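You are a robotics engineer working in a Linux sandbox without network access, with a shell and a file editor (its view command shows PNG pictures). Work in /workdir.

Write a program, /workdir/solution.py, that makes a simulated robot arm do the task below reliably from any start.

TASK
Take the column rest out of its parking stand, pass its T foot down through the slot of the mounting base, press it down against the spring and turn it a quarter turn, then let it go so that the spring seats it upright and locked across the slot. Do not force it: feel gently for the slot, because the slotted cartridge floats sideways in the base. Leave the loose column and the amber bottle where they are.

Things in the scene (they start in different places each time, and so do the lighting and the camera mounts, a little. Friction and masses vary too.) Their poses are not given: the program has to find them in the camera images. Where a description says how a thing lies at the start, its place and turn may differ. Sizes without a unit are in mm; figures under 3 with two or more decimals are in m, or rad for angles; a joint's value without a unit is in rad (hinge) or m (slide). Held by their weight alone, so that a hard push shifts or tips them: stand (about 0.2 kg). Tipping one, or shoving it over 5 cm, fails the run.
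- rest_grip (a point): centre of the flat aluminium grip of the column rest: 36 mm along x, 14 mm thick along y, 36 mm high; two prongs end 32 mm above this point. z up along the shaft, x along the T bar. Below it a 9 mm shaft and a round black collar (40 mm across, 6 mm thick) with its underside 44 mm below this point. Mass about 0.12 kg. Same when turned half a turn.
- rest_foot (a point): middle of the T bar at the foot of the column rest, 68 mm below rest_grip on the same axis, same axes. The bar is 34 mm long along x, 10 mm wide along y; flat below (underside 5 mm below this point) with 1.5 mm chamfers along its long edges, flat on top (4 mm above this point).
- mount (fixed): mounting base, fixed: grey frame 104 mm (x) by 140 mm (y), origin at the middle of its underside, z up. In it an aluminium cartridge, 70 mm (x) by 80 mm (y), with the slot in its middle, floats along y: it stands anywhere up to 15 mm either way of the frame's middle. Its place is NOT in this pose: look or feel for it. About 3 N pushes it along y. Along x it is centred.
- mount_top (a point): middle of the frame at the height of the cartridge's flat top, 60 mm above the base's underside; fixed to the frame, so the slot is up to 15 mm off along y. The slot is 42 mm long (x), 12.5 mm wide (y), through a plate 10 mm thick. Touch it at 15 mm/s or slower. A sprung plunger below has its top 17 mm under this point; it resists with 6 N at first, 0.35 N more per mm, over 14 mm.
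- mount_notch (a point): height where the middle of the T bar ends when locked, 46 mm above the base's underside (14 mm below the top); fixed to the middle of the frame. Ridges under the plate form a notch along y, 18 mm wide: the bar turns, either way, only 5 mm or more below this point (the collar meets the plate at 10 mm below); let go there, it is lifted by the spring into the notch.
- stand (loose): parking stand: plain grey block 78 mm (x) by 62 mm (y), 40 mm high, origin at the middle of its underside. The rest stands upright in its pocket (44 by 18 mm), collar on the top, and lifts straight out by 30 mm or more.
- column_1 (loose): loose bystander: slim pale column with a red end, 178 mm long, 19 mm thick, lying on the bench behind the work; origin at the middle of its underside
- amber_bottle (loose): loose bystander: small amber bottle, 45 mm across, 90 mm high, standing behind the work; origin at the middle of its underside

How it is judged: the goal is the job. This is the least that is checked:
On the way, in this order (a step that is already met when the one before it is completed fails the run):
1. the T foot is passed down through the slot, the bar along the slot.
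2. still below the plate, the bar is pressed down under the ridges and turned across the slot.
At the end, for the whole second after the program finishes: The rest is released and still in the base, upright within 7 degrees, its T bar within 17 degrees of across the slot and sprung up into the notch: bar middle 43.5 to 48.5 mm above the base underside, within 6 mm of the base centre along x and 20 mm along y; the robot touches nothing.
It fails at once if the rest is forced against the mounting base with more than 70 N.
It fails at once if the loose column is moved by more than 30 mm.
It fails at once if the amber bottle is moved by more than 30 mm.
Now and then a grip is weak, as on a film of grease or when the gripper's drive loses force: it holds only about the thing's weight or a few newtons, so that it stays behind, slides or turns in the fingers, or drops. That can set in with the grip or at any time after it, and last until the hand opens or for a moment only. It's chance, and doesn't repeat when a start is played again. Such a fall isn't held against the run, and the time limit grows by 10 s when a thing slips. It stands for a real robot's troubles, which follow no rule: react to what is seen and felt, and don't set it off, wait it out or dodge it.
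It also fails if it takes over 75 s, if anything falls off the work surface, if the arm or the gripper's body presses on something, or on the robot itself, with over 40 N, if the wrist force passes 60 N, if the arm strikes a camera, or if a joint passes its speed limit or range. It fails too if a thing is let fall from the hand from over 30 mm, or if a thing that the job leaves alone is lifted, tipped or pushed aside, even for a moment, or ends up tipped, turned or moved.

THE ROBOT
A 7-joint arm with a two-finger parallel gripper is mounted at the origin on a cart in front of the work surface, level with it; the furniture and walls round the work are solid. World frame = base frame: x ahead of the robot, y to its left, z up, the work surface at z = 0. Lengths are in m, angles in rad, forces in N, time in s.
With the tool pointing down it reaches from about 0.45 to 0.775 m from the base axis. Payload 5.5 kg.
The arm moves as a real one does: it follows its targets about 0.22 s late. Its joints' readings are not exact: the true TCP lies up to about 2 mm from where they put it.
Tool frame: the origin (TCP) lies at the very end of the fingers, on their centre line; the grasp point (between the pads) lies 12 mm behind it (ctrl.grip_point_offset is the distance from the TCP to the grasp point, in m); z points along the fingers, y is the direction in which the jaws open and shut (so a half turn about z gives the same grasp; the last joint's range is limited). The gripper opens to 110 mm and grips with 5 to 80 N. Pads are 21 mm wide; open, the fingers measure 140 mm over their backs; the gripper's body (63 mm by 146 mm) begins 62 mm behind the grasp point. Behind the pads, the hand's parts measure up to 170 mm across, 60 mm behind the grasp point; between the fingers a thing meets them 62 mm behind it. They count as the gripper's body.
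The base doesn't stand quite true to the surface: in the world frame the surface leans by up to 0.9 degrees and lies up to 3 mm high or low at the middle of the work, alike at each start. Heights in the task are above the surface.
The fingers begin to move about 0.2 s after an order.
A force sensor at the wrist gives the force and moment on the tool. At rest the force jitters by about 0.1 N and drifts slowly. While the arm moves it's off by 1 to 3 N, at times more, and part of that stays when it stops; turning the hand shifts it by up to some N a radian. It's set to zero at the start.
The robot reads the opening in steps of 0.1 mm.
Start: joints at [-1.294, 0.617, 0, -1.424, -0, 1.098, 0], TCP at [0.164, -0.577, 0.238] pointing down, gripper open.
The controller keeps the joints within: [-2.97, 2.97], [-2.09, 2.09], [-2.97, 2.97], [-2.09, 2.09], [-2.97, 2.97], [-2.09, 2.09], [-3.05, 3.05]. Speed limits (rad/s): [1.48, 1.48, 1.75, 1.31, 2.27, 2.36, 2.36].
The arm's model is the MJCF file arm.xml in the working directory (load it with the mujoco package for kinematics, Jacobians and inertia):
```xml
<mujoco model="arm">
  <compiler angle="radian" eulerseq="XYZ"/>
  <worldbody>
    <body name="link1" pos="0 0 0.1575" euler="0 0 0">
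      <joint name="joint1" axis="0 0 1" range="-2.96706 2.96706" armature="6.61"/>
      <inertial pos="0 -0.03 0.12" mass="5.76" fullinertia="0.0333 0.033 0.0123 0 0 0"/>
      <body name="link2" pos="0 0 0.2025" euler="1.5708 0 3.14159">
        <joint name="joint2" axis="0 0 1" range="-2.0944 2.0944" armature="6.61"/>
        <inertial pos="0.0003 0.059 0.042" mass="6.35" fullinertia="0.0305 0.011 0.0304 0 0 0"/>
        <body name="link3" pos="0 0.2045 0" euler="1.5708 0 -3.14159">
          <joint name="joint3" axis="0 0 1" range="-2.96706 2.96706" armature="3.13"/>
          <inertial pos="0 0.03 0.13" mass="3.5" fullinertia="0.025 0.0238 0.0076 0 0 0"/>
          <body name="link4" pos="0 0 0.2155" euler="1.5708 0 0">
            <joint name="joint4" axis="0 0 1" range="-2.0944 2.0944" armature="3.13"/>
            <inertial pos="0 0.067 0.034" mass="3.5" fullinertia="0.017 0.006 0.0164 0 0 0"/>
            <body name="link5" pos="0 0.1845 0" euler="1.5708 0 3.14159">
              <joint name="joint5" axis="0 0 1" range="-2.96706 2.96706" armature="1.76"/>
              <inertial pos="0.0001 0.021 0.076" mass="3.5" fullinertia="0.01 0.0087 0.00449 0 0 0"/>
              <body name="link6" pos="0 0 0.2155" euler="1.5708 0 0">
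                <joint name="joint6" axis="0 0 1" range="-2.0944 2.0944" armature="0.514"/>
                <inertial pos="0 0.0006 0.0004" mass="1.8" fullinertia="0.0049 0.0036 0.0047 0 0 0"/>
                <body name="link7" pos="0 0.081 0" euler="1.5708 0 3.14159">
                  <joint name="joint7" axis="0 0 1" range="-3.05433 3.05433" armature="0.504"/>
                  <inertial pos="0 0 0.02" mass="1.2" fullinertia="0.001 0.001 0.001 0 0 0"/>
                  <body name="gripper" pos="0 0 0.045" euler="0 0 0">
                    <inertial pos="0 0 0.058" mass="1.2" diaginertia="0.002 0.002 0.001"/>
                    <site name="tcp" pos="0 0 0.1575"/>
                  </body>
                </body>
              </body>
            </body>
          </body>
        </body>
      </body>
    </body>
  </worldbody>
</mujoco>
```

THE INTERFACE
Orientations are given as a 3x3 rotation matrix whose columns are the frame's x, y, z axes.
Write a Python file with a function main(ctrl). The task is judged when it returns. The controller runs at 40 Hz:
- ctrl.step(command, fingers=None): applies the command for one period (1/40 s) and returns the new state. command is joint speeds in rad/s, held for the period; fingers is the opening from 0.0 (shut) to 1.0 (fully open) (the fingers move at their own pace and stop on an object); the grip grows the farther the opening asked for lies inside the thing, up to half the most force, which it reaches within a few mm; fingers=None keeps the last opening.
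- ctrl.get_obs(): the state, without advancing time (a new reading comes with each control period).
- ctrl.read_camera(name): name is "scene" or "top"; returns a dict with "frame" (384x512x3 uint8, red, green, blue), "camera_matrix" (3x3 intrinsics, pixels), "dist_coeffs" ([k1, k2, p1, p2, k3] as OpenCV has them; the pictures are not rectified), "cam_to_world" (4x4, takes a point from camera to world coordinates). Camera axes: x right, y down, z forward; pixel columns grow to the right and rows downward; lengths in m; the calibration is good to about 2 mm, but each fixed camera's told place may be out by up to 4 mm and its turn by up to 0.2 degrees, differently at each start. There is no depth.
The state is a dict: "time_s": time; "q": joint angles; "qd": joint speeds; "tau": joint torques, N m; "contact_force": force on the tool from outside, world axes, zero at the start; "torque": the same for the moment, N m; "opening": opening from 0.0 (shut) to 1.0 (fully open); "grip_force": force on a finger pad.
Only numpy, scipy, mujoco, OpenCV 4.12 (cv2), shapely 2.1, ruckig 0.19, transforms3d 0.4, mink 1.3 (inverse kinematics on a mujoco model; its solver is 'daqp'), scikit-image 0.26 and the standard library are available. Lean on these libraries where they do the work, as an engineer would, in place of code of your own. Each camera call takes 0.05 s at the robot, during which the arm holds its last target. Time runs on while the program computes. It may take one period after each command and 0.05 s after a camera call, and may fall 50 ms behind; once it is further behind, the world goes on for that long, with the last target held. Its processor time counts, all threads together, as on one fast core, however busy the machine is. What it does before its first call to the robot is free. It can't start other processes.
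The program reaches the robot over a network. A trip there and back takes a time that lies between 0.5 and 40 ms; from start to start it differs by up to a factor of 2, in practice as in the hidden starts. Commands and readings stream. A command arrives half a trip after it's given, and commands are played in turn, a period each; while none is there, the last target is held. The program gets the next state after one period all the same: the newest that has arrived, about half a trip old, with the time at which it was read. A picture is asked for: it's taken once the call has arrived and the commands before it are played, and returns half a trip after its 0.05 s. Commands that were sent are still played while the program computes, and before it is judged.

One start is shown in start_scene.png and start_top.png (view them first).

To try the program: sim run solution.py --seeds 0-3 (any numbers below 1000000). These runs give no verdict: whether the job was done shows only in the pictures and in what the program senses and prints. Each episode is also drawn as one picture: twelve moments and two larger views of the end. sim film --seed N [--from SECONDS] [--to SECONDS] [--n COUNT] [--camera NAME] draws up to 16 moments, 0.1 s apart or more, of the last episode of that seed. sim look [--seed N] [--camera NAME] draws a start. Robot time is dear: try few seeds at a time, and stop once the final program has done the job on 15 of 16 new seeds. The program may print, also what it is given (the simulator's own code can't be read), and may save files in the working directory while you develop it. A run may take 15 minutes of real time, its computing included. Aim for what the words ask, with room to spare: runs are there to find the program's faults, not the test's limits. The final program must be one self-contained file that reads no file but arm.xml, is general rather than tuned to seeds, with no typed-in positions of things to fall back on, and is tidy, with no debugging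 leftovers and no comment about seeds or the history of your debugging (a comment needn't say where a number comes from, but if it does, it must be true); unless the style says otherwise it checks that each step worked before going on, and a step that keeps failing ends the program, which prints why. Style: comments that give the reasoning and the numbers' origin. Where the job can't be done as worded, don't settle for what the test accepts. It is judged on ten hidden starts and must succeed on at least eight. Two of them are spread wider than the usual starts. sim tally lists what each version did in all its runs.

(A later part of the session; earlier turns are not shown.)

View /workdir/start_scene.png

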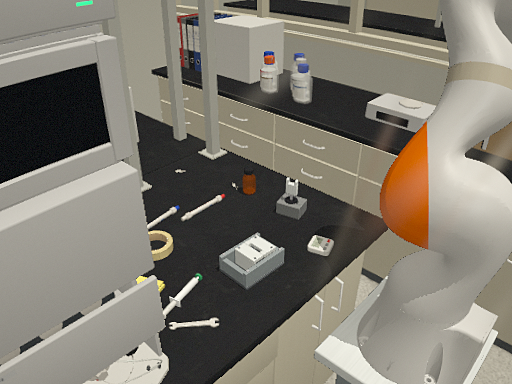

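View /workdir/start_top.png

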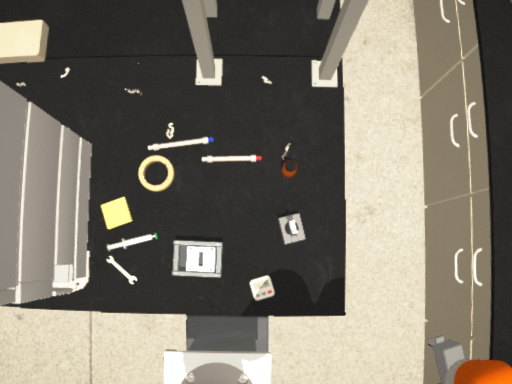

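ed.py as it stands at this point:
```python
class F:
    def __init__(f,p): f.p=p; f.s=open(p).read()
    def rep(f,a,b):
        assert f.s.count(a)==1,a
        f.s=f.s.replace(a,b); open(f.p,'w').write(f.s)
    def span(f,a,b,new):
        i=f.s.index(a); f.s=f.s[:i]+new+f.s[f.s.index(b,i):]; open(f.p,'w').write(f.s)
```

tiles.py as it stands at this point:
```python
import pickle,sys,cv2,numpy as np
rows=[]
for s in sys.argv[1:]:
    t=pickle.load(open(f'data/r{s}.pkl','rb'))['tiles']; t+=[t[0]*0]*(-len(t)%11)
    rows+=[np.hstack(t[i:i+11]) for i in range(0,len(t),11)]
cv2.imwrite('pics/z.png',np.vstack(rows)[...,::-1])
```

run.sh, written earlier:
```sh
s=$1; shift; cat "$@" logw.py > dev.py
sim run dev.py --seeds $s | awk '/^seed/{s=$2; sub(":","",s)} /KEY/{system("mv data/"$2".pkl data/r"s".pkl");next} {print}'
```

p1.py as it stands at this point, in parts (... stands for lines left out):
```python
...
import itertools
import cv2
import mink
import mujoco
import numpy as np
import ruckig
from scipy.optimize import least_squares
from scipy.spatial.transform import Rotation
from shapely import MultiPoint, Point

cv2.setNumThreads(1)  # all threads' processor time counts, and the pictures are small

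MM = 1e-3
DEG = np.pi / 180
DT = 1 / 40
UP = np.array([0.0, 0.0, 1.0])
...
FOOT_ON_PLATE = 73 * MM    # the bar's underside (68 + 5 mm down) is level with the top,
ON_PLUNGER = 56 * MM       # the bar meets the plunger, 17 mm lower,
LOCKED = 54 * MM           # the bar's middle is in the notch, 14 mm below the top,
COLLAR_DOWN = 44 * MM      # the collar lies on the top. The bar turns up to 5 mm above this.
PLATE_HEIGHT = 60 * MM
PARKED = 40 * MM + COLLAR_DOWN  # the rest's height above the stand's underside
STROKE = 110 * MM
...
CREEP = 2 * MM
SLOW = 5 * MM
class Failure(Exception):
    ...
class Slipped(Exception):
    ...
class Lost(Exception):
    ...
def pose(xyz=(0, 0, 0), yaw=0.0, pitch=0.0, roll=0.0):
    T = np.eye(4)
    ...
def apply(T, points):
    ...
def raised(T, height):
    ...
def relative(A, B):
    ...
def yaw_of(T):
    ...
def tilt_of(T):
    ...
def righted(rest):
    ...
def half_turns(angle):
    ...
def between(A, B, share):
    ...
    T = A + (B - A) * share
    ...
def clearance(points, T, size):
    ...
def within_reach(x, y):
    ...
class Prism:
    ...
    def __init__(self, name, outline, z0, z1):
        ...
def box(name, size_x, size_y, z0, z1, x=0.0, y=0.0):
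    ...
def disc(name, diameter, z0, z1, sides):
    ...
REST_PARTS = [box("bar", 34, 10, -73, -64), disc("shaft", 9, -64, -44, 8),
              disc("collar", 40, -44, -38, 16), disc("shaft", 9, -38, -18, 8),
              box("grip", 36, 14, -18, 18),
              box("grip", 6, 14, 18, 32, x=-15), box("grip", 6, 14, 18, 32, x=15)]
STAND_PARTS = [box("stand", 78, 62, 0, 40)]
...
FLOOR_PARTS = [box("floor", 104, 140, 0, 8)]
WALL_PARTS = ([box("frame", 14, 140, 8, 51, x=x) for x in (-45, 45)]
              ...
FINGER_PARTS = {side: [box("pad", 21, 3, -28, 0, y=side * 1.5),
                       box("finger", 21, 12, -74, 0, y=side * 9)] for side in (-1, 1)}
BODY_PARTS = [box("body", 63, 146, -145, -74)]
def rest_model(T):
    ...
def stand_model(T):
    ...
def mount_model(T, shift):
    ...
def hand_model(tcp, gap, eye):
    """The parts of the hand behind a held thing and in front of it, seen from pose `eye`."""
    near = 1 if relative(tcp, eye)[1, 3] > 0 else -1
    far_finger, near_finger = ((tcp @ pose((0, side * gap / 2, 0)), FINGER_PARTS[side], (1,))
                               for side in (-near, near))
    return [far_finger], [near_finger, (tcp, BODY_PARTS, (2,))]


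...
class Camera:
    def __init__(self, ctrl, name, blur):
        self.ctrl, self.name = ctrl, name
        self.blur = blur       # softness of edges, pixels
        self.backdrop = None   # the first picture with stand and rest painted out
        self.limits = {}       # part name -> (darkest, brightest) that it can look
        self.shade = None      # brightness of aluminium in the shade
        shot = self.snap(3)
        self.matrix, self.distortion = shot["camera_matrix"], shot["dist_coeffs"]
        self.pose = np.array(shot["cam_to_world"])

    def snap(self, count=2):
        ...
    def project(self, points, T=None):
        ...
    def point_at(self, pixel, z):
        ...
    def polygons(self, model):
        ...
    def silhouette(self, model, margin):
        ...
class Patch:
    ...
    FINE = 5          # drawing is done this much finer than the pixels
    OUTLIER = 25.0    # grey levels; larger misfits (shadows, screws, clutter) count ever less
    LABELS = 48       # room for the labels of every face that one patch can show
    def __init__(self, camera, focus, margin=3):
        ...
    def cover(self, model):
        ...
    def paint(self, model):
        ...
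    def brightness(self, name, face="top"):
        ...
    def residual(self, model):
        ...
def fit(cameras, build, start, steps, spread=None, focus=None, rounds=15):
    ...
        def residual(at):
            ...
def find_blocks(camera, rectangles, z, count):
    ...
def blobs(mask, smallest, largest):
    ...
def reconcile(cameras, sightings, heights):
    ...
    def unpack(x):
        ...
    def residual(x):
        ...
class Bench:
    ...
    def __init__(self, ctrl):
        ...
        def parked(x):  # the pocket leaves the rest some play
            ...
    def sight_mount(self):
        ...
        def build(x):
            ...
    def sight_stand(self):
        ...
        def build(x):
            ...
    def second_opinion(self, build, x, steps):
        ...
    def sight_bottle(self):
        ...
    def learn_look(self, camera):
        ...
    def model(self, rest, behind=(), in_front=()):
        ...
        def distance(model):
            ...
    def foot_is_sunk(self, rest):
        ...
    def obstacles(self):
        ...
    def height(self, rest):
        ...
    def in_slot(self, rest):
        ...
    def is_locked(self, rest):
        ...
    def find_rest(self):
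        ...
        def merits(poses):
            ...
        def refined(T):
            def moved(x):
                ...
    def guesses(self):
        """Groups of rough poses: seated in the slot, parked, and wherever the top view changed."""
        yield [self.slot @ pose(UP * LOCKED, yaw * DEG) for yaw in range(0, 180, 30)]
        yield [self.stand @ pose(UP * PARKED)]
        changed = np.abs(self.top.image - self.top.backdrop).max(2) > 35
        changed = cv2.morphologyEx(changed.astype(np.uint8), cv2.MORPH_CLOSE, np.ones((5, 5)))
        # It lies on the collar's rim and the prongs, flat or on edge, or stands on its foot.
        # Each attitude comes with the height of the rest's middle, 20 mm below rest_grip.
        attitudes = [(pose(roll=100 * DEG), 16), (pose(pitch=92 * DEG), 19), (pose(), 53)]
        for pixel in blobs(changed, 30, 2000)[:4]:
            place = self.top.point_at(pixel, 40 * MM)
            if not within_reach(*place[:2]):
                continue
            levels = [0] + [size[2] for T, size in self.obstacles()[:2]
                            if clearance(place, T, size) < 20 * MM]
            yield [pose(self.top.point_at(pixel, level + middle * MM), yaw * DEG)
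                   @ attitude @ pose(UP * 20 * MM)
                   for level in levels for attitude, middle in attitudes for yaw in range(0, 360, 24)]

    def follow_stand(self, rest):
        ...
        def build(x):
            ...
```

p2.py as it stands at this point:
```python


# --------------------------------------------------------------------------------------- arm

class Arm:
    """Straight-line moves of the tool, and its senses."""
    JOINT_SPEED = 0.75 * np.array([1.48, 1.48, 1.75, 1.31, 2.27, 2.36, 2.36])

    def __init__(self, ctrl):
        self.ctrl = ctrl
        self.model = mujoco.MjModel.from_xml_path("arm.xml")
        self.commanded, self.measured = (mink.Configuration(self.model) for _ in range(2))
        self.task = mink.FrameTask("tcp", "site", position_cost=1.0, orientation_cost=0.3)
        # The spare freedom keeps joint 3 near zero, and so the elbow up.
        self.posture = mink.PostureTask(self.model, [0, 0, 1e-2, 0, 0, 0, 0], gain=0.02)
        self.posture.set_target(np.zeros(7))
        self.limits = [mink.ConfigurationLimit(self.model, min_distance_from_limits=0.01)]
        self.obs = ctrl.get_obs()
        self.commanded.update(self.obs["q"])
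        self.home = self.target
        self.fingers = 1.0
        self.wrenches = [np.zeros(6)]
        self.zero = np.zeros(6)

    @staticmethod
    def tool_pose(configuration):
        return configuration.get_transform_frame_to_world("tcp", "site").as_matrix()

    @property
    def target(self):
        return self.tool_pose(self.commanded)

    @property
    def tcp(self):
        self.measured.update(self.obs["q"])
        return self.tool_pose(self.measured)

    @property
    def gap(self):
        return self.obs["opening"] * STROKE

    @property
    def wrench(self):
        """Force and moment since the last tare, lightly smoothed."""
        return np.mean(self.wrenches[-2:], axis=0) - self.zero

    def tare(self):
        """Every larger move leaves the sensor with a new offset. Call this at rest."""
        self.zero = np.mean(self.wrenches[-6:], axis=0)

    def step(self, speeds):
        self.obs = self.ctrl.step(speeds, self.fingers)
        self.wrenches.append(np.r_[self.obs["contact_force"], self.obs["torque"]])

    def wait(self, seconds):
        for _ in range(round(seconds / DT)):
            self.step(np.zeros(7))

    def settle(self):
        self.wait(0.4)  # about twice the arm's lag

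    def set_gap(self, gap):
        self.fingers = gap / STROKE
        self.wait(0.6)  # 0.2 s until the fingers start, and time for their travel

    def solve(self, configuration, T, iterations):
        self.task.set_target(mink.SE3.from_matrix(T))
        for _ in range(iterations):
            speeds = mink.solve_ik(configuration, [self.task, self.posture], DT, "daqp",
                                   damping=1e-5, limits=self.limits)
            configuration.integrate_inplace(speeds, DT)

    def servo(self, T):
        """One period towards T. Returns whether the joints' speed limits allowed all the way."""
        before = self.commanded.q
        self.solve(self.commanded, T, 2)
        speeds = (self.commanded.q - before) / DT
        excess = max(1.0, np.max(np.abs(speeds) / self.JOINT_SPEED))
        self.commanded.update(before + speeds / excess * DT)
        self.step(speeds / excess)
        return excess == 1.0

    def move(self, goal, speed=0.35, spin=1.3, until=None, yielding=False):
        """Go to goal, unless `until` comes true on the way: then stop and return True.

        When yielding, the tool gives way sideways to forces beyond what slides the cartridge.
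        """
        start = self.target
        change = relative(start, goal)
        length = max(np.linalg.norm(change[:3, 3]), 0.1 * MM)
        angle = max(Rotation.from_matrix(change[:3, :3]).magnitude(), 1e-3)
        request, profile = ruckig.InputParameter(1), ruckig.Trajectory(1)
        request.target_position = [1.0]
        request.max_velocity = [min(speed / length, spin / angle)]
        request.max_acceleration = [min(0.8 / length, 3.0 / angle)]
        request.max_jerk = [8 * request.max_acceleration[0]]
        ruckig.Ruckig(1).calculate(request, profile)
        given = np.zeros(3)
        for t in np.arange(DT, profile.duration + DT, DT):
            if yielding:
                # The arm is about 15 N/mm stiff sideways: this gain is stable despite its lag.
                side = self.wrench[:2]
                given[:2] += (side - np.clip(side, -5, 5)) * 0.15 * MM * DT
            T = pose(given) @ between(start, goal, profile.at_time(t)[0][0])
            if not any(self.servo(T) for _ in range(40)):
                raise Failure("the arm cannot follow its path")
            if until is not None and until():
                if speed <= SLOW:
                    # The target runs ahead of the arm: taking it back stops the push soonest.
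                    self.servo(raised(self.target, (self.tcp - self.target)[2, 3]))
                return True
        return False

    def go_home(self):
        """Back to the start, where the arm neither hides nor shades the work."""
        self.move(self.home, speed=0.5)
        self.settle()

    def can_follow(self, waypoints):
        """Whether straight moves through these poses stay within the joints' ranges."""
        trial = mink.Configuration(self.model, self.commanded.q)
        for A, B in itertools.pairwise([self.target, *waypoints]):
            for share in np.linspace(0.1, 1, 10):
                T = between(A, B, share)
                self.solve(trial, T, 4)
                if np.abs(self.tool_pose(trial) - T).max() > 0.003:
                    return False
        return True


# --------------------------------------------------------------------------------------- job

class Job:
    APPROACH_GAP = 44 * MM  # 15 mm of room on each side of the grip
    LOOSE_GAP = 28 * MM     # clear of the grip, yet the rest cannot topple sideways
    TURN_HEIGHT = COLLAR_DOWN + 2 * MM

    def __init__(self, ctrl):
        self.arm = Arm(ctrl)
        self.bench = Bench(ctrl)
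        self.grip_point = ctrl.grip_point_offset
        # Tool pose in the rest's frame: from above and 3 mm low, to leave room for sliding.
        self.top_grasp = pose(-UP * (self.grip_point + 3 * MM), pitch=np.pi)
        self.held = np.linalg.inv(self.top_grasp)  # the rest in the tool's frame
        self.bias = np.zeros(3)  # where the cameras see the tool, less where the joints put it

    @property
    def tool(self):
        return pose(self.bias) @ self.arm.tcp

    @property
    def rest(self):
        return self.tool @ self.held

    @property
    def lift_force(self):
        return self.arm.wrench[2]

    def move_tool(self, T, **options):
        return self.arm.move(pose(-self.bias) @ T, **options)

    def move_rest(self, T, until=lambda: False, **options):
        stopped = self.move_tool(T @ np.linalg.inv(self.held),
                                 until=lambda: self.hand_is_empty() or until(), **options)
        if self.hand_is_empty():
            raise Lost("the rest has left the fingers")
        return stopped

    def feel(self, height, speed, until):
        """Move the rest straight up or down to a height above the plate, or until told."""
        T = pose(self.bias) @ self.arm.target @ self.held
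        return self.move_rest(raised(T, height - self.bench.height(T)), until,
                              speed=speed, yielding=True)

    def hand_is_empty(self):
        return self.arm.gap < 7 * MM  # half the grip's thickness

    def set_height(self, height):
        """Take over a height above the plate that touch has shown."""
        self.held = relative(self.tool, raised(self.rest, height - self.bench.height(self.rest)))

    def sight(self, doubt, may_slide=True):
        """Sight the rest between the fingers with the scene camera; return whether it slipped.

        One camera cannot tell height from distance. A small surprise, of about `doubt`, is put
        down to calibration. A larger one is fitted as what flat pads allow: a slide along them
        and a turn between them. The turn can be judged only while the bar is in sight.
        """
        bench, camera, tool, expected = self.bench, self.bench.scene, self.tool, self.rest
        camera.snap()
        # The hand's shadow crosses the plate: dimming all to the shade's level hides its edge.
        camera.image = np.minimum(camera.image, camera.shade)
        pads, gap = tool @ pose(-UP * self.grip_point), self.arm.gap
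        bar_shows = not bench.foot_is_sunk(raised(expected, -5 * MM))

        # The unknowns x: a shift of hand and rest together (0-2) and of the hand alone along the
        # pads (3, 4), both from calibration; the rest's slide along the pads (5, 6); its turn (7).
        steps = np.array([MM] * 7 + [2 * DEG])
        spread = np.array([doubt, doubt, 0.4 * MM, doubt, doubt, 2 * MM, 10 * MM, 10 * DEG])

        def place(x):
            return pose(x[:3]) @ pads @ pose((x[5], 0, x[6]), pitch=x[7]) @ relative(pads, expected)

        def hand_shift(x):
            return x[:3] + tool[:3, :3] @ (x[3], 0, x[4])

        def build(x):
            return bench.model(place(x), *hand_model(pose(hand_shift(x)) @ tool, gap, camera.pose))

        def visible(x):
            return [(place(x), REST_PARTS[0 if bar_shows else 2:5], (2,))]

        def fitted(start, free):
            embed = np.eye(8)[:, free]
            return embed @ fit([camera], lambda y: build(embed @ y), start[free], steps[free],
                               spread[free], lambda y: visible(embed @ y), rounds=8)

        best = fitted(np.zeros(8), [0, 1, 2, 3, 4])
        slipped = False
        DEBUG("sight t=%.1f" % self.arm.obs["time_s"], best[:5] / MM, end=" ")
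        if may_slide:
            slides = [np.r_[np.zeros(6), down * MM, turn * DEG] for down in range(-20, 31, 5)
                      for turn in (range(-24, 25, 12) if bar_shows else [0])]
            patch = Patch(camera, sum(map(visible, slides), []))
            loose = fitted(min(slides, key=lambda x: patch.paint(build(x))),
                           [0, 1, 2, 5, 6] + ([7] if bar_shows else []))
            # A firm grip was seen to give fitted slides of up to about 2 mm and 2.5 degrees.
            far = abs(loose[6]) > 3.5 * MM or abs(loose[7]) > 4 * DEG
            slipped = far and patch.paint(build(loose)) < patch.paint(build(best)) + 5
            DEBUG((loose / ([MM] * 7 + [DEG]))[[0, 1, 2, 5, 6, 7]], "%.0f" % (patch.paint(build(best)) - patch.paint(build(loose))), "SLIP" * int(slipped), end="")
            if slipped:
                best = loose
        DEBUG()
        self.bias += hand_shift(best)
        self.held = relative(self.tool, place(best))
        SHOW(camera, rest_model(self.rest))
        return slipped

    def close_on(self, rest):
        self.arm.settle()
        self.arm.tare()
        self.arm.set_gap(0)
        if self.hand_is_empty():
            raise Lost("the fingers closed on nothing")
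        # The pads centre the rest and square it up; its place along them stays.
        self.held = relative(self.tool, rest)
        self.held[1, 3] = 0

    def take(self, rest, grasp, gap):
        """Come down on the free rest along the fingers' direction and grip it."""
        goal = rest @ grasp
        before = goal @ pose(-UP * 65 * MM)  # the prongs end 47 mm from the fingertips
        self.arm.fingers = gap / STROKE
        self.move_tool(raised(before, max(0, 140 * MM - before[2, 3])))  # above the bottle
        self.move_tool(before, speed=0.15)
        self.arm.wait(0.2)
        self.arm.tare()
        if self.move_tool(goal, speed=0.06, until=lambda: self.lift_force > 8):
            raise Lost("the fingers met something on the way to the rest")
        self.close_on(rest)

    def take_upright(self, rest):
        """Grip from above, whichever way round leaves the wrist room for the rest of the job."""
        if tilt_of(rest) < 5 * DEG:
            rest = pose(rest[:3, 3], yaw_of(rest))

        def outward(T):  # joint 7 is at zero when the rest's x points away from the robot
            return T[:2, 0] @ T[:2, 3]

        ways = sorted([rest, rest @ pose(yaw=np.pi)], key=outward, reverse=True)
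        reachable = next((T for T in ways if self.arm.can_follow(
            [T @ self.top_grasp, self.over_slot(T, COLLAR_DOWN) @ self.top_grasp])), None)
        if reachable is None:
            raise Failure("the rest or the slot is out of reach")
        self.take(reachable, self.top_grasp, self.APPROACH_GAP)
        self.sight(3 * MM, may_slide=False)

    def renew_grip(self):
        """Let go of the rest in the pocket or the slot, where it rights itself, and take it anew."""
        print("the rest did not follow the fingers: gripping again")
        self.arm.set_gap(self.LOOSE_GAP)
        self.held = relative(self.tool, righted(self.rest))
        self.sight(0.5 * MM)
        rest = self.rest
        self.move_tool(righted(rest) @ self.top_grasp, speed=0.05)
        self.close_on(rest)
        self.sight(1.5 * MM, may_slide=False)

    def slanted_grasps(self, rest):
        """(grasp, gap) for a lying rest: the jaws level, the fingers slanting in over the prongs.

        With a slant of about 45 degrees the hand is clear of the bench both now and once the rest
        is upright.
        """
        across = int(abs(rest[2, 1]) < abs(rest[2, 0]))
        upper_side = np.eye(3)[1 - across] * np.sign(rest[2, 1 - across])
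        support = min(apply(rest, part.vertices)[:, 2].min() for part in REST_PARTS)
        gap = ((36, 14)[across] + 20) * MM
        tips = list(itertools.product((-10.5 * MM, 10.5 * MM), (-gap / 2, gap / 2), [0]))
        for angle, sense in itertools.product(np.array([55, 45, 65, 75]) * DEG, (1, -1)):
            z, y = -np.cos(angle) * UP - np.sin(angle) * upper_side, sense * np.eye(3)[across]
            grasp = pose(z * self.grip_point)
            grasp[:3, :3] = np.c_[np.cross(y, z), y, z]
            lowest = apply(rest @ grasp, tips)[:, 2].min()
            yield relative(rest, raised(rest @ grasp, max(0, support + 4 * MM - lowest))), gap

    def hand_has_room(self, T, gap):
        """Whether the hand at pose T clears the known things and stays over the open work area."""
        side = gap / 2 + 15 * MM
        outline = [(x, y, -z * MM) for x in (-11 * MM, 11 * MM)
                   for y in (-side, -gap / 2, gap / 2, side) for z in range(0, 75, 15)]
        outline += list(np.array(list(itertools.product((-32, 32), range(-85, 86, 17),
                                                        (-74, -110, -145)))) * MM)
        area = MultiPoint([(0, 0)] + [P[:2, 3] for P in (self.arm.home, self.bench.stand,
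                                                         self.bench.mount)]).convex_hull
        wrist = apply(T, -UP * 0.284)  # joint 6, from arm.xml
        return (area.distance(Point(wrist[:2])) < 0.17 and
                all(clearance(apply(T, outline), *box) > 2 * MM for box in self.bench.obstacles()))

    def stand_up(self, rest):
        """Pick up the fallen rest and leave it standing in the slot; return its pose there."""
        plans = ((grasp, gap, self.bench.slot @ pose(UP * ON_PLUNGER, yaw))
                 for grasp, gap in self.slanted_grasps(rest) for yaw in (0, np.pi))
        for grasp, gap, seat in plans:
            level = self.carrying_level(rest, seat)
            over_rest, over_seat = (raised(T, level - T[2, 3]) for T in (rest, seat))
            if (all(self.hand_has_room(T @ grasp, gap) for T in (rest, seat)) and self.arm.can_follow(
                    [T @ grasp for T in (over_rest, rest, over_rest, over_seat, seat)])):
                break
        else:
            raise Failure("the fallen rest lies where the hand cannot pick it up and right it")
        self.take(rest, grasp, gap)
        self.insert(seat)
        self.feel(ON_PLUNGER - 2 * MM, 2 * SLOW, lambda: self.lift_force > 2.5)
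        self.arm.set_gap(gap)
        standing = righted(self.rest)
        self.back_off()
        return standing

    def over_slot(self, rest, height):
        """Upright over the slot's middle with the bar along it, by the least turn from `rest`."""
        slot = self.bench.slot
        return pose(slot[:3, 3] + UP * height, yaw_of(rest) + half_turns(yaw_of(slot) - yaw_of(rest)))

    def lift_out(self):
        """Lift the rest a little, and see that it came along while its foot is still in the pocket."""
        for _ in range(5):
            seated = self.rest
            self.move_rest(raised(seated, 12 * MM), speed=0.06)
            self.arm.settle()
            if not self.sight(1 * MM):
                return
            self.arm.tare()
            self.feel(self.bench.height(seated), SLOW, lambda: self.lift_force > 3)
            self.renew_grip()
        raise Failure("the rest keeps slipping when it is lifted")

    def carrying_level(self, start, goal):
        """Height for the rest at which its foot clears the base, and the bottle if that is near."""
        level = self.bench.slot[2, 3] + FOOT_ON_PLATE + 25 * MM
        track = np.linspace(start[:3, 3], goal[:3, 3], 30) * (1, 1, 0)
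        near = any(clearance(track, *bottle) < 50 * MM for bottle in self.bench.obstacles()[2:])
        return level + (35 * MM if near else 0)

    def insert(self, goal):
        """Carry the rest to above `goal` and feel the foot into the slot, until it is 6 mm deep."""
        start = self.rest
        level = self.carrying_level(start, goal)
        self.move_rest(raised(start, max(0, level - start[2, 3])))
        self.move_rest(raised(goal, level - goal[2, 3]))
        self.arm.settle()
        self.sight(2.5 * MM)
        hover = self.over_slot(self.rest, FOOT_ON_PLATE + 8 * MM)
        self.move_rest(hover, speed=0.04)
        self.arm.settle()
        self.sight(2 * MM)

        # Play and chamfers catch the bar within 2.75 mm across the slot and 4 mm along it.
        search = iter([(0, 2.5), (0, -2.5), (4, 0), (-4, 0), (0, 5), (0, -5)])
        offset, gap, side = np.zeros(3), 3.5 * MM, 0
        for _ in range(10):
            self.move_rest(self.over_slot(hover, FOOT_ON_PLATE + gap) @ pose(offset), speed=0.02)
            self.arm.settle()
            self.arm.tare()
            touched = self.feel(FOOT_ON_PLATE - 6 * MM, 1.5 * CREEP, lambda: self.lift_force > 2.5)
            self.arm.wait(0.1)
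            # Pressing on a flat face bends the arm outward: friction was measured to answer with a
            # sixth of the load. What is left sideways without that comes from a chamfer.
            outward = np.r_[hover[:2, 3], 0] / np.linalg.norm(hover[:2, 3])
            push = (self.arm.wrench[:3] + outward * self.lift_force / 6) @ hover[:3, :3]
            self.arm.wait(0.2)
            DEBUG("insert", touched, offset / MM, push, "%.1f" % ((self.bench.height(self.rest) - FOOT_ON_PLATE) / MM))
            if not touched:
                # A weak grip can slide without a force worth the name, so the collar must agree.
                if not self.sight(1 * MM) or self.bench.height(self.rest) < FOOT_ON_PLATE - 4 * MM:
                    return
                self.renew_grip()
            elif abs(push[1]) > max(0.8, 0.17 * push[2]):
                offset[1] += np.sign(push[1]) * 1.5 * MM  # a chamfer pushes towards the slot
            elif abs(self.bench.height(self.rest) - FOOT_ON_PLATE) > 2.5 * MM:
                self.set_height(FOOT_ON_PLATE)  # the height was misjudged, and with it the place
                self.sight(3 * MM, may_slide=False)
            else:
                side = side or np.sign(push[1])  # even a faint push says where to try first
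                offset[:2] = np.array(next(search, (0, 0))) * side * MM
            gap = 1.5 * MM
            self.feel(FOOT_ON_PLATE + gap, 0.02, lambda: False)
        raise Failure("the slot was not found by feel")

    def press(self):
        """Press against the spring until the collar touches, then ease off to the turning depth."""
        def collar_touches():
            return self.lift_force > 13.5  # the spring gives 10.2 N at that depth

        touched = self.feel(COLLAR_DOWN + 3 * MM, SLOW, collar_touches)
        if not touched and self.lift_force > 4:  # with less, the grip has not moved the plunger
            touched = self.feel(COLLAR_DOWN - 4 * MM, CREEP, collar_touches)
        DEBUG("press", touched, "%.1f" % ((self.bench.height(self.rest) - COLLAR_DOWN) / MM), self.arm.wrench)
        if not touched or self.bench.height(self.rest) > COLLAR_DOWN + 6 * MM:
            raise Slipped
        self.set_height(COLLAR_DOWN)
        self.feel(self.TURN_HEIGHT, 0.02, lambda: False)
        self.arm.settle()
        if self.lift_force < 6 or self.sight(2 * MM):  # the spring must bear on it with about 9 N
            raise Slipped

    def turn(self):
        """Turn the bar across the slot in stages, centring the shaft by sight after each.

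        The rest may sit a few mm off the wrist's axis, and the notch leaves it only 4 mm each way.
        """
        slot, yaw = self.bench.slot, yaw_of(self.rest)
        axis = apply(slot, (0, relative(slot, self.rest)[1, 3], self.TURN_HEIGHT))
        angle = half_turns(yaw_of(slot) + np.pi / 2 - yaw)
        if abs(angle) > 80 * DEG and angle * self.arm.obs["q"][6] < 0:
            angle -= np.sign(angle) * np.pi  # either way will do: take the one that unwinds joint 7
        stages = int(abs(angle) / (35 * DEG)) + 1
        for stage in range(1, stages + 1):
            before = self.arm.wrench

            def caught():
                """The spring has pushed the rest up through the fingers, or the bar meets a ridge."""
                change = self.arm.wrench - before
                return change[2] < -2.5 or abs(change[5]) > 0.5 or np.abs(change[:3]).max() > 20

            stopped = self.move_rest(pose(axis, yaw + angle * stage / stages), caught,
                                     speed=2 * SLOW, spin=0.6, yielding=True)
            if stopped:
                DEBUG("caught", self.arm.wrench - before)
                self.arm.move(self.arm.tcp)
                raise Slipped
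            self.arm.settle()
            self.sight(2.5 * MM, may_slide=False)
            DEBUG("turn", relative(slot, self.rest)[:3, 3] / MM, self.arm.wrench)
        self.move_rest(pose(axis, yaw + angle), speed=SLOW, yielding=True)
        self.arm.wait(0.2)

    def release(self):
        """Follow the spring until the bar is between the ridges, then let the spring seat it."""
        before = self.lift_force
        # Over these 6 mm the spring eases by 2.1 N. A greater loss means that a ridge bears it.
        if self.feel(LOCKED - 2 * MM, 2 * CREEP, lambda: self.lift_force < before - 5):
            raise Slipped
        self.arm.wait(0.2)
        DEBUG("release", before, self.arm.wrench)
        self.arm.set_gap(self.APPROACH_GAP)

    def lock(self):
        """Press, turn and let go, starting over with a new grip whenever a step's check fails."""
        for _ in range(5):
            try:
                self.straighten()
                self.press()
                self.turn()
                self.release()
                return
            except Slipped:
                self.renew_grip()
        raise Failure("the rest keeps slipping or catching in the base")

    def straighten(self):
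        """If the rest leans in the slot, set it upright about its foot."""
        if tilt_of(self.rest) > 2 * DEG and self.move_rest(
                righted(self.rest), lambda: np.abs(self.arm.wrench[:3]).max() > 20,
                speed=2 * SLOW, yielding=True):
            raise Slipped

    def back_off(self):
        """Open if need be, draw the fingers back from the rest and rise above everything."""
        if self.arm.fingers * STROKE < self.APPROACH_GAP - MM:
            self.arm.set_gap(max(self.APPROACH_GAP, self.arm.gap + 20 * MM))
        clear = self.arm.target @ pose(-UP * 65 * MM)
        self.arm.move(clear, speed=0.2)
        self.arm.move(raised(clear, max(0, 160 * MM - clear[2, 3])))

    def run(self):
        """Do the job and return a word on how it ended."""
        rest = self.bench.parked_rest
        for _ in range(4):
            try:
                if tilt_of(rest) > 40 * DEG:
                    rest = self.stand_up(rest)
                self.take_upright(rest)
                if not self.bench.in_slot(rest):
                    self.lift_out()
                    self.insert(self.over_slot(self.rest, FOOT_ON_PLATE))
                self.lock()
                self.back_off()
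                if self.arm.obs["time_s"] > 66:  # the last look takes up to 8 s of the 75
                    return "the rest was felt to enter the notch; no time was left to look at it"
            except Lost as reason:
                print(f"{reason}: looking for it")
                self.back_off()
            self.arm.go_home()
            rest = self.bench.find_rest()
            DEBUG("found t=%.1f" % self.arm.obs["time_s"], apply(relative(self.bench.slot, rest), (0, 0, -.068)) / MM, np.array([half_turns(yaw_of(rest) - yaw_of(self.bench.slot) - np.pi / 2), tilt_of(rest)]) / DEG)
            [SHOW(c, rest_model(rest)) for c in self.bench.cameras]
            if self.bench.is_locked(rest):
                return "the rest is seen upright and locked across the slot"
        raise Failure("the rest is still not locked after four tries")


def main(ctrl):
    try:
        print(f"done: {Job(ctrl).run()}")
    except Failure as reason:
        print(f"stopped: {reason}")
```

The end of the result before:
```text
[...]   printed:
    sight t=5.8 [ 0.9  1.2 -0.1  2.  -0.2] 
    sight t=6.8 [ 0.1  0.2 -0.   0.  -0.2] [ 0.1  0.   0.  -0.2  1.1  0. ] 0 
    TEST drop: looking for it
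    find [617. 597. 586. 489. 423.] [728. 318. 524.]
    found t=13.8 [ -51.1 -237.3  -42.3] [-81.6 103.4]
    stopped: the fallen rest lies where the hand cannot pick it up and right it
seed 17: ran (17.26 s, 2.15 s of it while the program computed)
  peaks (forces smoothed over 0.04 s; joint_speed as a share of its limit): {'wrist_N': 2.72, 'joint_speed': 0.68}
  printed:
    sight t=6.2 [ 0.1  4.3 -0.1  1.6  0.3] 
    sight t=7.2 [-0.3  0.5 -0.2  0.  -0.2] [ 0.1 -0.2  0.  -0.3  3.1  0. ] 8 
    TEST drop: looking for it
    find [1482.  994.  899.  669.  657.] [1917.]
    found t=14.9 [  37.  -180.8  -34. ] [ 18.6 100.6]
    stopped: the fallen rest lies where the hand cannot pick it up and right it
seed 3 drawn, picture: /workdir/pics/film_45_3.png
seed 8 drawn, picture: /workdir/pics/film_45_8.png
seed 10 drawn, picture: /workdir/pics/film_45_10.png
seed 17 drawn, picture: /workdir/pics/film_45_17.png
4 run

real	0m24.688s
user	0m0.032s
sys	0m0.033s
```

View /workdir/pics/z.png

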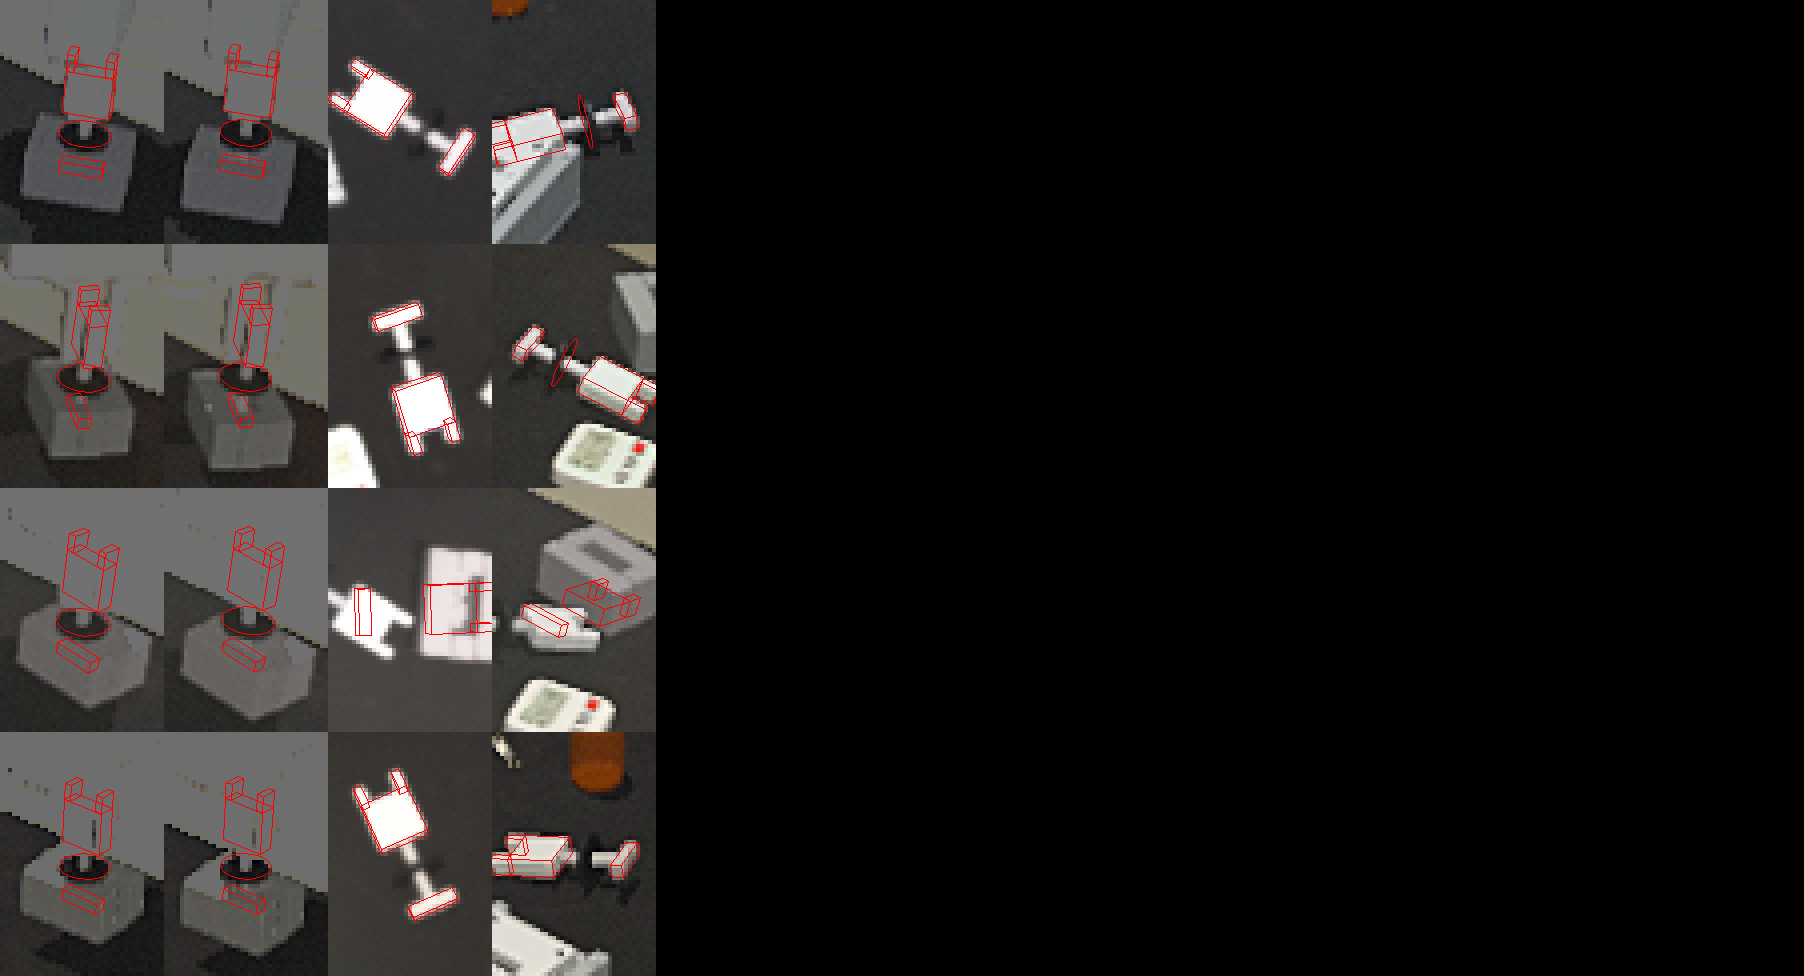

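```bash
cd /workdir; python - <<'E'
from ed import F
f=F('p1.py')
f.rep("        shot = self.snap(3)\n","        shot = self.snap(3)\n        self.first = self.image\n")
f.rep("self.top.image - self.top.backdrop","self.top.image - self.top.first")
E
for s in 3 8 10 17; do cp data/r$s.pkl data/d$s.pkl; done
cat > t4.py <<'E'
exec(open('p1.py').read()+open('p2.py').read()+open('dbg.py').read())
import pickle,time
class C:
    grip_point_offset=.0125
    def __init__(s,L): s.L=L;s.k=0
    def read_camera(s,n): return [c for m,c,o in s.L['cam'] if m==n][s.k]
    def get_obs(s): return s.L['obs'][0]
def load(s):
    c=C(pickle.load(open(f'data/d{s}.pkl','rb'))); j=Job(c); c.k=-1; return j
if __name__=="__main__":
  for s in (3,8,10,17):
    j=load(s); rest=j.bench.find_rest(); print(s,rest[:3,3]/MM,rest[:3,2]*10)
    for grasp,gap in list(j.slanted_grasps(rest))[:4]:
      for yaw in (0,np.pi):
        seat=j.bench.slot@pose(UP*ON_PLUNGER,yaw); a,b=(raised(T,.16-T[2,3]) for T in (rest,seat)); W=[T@grasp for T in (a,rest,a,b,seat)]
        print('  ',W[1][:3,2],W[4][:3,2],[j.hand_has_room(T@grasp,gap) for T in (rest,seat)],[j.arm.can_follow(W[:k]) for k in (1,2,4,5)])
E
OPENBLAS_NUM_THREADS=1 python t4.py
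```

```text
find [1459.  788.  733.  725.  547.] [1687.]
3 [558.7 -62.   14.3] [ 5.4  8.3 -1.7]
   [-0.4 -0.6 -0.7] [ 0.2 -0.8 -0.6] [False, False] [True, True, True, True]
   [-0.4 -0.6 -0.7] [-0.2  0.8 -0.6] [False, True] [True, True, True, True]
   [-0.4 -0.6 -0.7] [ 0.2 -0.8 -0.6] [False, False] [True, True, False, False]
   [-0.4 -0.6 -0.7] [-0.2  0.8 -0.6] [False, True] [True, True, True, True]
   [-0.5 -0.7 -0.6] [ 0.2 -0.7 -0.7] [False, False] [True, True, True, True]
   [-0.5 -0.7 -0.6] [-0.2  0.7 -0.7] [False, True] [True, True, True, True]
   [-0.5 -0.7 -0.6] [ 0.2 -0.7 -0.7] [False, False] [True, True, False, False]
   [-0.5 -0.7 -0.6] [-0.2  0.7 -0.7] [False, True] [True, True, True, True]
find [1715. 1053.  908.  771.  707.] [2100.]
8 [ 396.8 -200.9   12.9] [-9.4 -2.6 -2. ]
   [ 0.7  0.3 -0.7] [ 0.4 -0.7 -0.6] [False, False] [False, False, False, False]
   [ 0.7  0.3 -0.7] [-0.4  0.7 -0.6] [False, True] [False, False, False, False]
   [ 0.7  0.3 -0.7] [ 0.4 -0.7 -0.6] [False, False] [False, False, False, False]
   [ 0.7  0.3 -0.7] [-0.4  0.7 -0.6] [False, True] [False, False, False, False]
   [ 0.8  0.3 -0.5] [ 0.3 -0.6 -0.7] [False, False] [False, False, False, False]
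   [ 0.8  0.3 -0.5] [-0.3  0.6 -0.7] [False, True] [False, False, False, False]
   [ 0.8  0.3 -0.5] [ 0.3 -0.6 -0.7] [False, False] [False, False, False, False]
   [ 0.8  0.3 -0.5] [-0.3  0.6 -0.7] [False, True] [False, False, False, False]
find [1140.  927.  808.  656.  542.] [1808.]
10 [ 413.6 -206.3   12.9] [-5.4 -8.2 -1.9]
   [ 0.4  0.6 -0.7] [-0.1 -0.8 -0.6] [False, False] [True, True, True, True]
   [ 0.4  0.6 -0.7] [ 0.1  0.8 -0.6] [False, True] [True, True, False, False]
   [ 0.4  0.6 -0.7] [-0.1 -0.8 -0.6] [False, False] [True, True, True, True]
   [ 0.4  0.6 -0.7] [ 0.1  0.8 -0.6] [False, True] [True, True, True, True]
   [ 0.4  0.7 -0.6] [-0.1 -0.7 -0.7] [False, False] [True, True, True, True]
   [ 0.4  0.7 -0.6] [ 0.1  0.7 -0.7] [False, True] [True, True, False, False]
   [ 0.4  0.7 -0.6] [-0.1 -0.7 -0.7] [False, False] [True, True, True, True]
   [ 0.4  0.7 -0.6] [ 0.1  0.7 -0.7] [False, True] [True, True, True, True]
find [1460.  989.  899.  671.  658.] [1914.]
17 [611.8 -93.9  13.5] [ 9.   3.8 -1.8]
   [-0.7 -0.3 -0.7] [ 0.1 -0.8 -0.6] [False, False] [True, True, True, True]
   [-0.7 -0.3 -0.7] [-0.1  0.8 -0.6] [False, True] [True, True, True, True]
   [-0.7 -0.3 -0.7] [ 0.1 -0.8 -0.6] [False, False] [True, True, False, False]
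   [-0.7 -0.3 -0.7] [-0.1  0.8 -0.6] [False, True] [True, True, True, True]
   [-0.8 -0.3 -0.6] [ 0.1 -0.7 -0.7] [False, False] [False, False, False, False]
   [-0.8 -0.3 -0.6] [-0.1  0.7 -0.7] [False, True] [False, False, False, False]
   [-0.8 -0.3 -0.6] [ 0.1 -0.7 -0.7] [False, False] [False, False, False, False]
   [-0.8 -0.3 -0.6] [-0.1  0.7 -0.7] [False, True] [False, False, False, False]
```

```bash
cd /workdir; python - <<'E'
from ed import F
f=F('p1.py')
f.rep("    near = 1 if relative(tcp, eye)[1, 3] > 0 else -1\n","    _, across, along = relative(tcp, eye)[:3, 3]\n    near = 1 if across > 0 else -1\n")
f.rep("    return [far_finger], [near_finger, (tcp, BODY_PARTS, (2,))]\n","""    body = (tcp, BODY_PARTS, (2,))
    if along > 0:
        return [body, far_finger], [near_finger]
    return [far_finger], [near_finger, body]
""")
f=F('p2.py')
f.rep("np.array([55, 45, 65, 75])","np.array([65, 75, 85, 55, 40])")
f.rep('''        With a slant of about 45 degrees the hand is clear of the bench both now and once the rest
        is upright.
''','''        Fingers at 40 to 85 degrees to the shaft point downward both now and once it is upright.
''')
f.span("        area = MultiPoint","    def stand_up",'''        # The wrist is taken as two balls: at the flange and at joint 6 (places from arm.xml).
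        flange, wrist = apply(T, [-UP * 0.18, -UP * 0.284])
        # Furniture is not located, so the wrist keeps near to where the plain job takes it.
        mount_y = self.bench.mount[1, 3]
        beyond = (wrist[1] - mount_y) * np.sign(mount_y - self.arm.home[1, 3])
        if beyond > 0.15 or np.hypot(*wrist[:2]) > 0.8 or wrist[2] < 0.12:
            return False
        return all(clearance(points, *obstacle) > room for obstacle in self.bench.obstacles()
                   for points, room in ((apply(T, outline), 2 * MM), (flange, 0.06), (wrist, 0.09)))

''')
f.rep("two balls: at the flange and at joint 6 (places from arm.xml)","two balls, round link 7 and joint 6 as arm.xml places them")
f=F('p1.py'); f.rep("from shapely import MultiPoint, Point\n","")
E
cat > t5.py <<'E'
from t4 import *
r=np.random.default_rng(0)
for s in (3,8,10,17):
  j=load(s); b=j.bench; out=[]
  while len(out)<25:
    u=r.uniform(); p=b.stand[:3,3]*u+b.mount[:3,3]*(1-u)+r.normal(0,.04,3); p[2]=.013
    rest=pose(p,r.uniform(0,6.3))@pose(roll=100*DEG)
    if min(clearance(apply(rest,np.vstack([q.vertices for q in REST_PARTS])),*o) for o in b.obstacles())<0: continue
    k=0
    for grasp,gap in j.slanted_grasps(rest):
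      for yaw in (0,np.pi):
        seat=b.slot@pose(UP*ON_PLUNGER,yaw); a,c=(raised(T,.16-T[2,3]) for T in (rest,seat)); W=[T@grasp for T in (a,rest,a,c,seat)]
        if k<3 and j.hand_has_room(W[1],gap):
            k=max(k,1)
            if j.hand_has_room(W[4],gap): k=max(k,2+j.arm.can_follow(W))
    out.append(k)
  print(s,np.bincount(out))
E
OPENBLAS_NUM_THREADS=1 python t5.py;  sh run.sh 3,10,17 p1.py p2.py dbg.py drop.py | grep -v "^    turn"; python tiles.py 3 10 17
```

View /workdir/pics/z.png

```text
3 [ 3  4  4 14]
8 [ 2  3  7 13]
10 [ 2  0  6 17]
17 [ 5  0  0 20]
seed 3: ran (17.22 s, 1.98 s of it while the program computed)
  peaks (forces smoothed over 0.04 s; joint_speed as a share of its limit): {'wrist_N': 2.91, 'joint_speed': 0.71}
  printed:
    sight t=6.1 [ 0.5 -1.6  0.  -0.2 -0.4] 
    sight t=7.1 [ 0.3 -0.3  0.1  0.1 -0. ] [ 0.  -0.2  0.  -0.2 -0.9  0. ] 2 
    TEST drop: looking for it
    find [1341.  730.  688.  634.  492.] [1654.]
    found t=15.0 [ -37.4 -139.7  -33.2] [ 39.8 100.1]
    stopped: the fallen rest lies where the hand cannot pick it up and right it
seed 10: ran (62.32 s, 4.71 s of it while the program computed)
  peaks (forces smoothed over 0.04 s; joint_speed as a share of its limit): {'wrist_N': 19.18, 'joint_speed': 0.6}
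  printed:
    sight t=5.8 [ 0.9  1.2 -0.1  2.  -0.1] 
    sight t=6.8 [ 0.1  0.2 -0.   0.  -0.2] [ 0.1 -0.   0.  -0.2  1.1  0. ] 1 
    TEST drop: looking for it
    find [1152.  918.  797.  647.  528.] [1808.]
    found t=13.8 [ -26.9 -178.4  -34.3] [ 66.1 101.2]
    sight t=24.6 [ 2.   1.4  0.1 -1.7 -3.6] [ 0.4 -1.7  0.1  1.8  3.5  8. ] 65 SLIP
    sight t=26.4 [ 1.  -0.6  0.1 -0.7 -0.1] [ 0.3 -0.2  0.   1.   0.1 -0.6] 4 
    insert True [0. 0. 0.] [-0.2  0.9  5.4] -2.2
    insert False [0.  2.5 0. ] [ 0.1  0.2 -0.4] -6.0
    sight t=33.9 [ 0.1 -0.   0.1 -0.  -0.2] [ 0.  -0.1  0.   0.3  0.1  0. ] 1 
    sight t=42.1 [ 0.2 -0.5  0.  -0.7  1.3] 
    press True -2.1 [-2.6 -0.5 16.9 -0.1  0.6 -0. ]
    sight t=47.3 [-0.9  0.6 -0.1  0.  -0.8] [ 0.1 -0.5  0.  -0.5  2.2  0. ] 2 
    sight t=49.2 [ 0.1  0.6  0.   0.2 -0.4] 
    sight t=51.1 [ 0.2 -0.7  0.1  1.7 -0.6] 
    sight t=52.9 [ 0.3 -0.1  0.  -2.4 -0.3] 
    release 8.709668395051569 [ 4.5  0.3  6.1 -0.2 -0.2  0. ]
    find [1235. 1155. 1046. 1033.  920.] [1313.]
    found t=59.7 [ -0.1   0.8 -14.2] [3.4 1.9]
    done: the rest is seen upright and locked across the slot
seed 17: ran (67.11 s, 4.83 s of it while the program computed)
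  peaks (forces smoothed over 0.04 s; joint_speed as a share of its limit): {'wrist_N': 18.51, 'joint_speed': 0.71}
  printed:
    sight t=6.2 [ 0.1  4.4 -0.1  1.5  0.4] 
    sight t=7.2 [ 0.2  0.4 -0.1  0.  -0.2] [ 0.2 -0.2  0.  -0.6  1.   0. ] 0 
    TEST drop: looking for it
    find [1299.  961.  943.  683.  628.] [1910.]
    found t=14.9 [  33.9 -185.4  -34.1] [ 16.5 100.5]
    sight t=25.9 [ 1.7 -3.5  0.2  0.7 -0.3] [ 0.5 -1.2  0.  -1.5 -1.2  1.3] -10 
    sight t=27.4 [ 0.9 -0.6  0.1  1.  -0.2] [ 0.1 -0.4 -0.1 -1.6  0.5  2.9] 7 
    insert True [0. 0. 0.] [-0.8  0.8  5.3] -2.0
    insert True [0.  2.5 0. ] [-1.3  0.5  5.2] -3.1
    sight t=34.1 [-2.7  2.3 -0.1 -2.6 -0.8] 
    insert False [0.  2.5 0. ] [-0.1 -0.1  0.1] -6.0
    sight t=38.1 [-0.   0.1 -0.1 -0.3  0. ] [0.  0.1 0.  0.1 0.  0. ] -1 
    sight t=46.7 [ 1.5 -1.7  0.   0.2  2. ] 
    press True -1.5 [-2.5  1.4 15.6  0.2  0.5  0. ]
    sight t=51.8 [ 0.1 -0.2  0.  -0.2  0.6] [-0.3  0.3 -0.   0.2 -0.8  0. ] 2 
    sight t=53.7 [ 0.5 -0.4  0.  -0.5 -0.6] 
    sight t=55.5 [-0.8 -0.  -0.1  0.1  0.2] 
    sight t=57.3 [-0.2  0.2 -0.   0.5  0.4] 
    release 8.2267869490056 [ 1.5 -0.5  6.2  0.3  0.3  0.1]
    find [1224. 1201. 1044. 1036.  991.] [1480. 1422.]
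    found t=64.3 [ -3.4  -0.7 -14.9] [3.6 1.2]
    done: the rest is seen upright and locked across the slot
seed 3 drawn, picture: /workdir/pics/film_48_3.png
seed 10 drawn, picture: /workdir/pics/film_48_10.png
seed 17 drawn, picture: /workdir/pics/film_48_17.png
3 run
```

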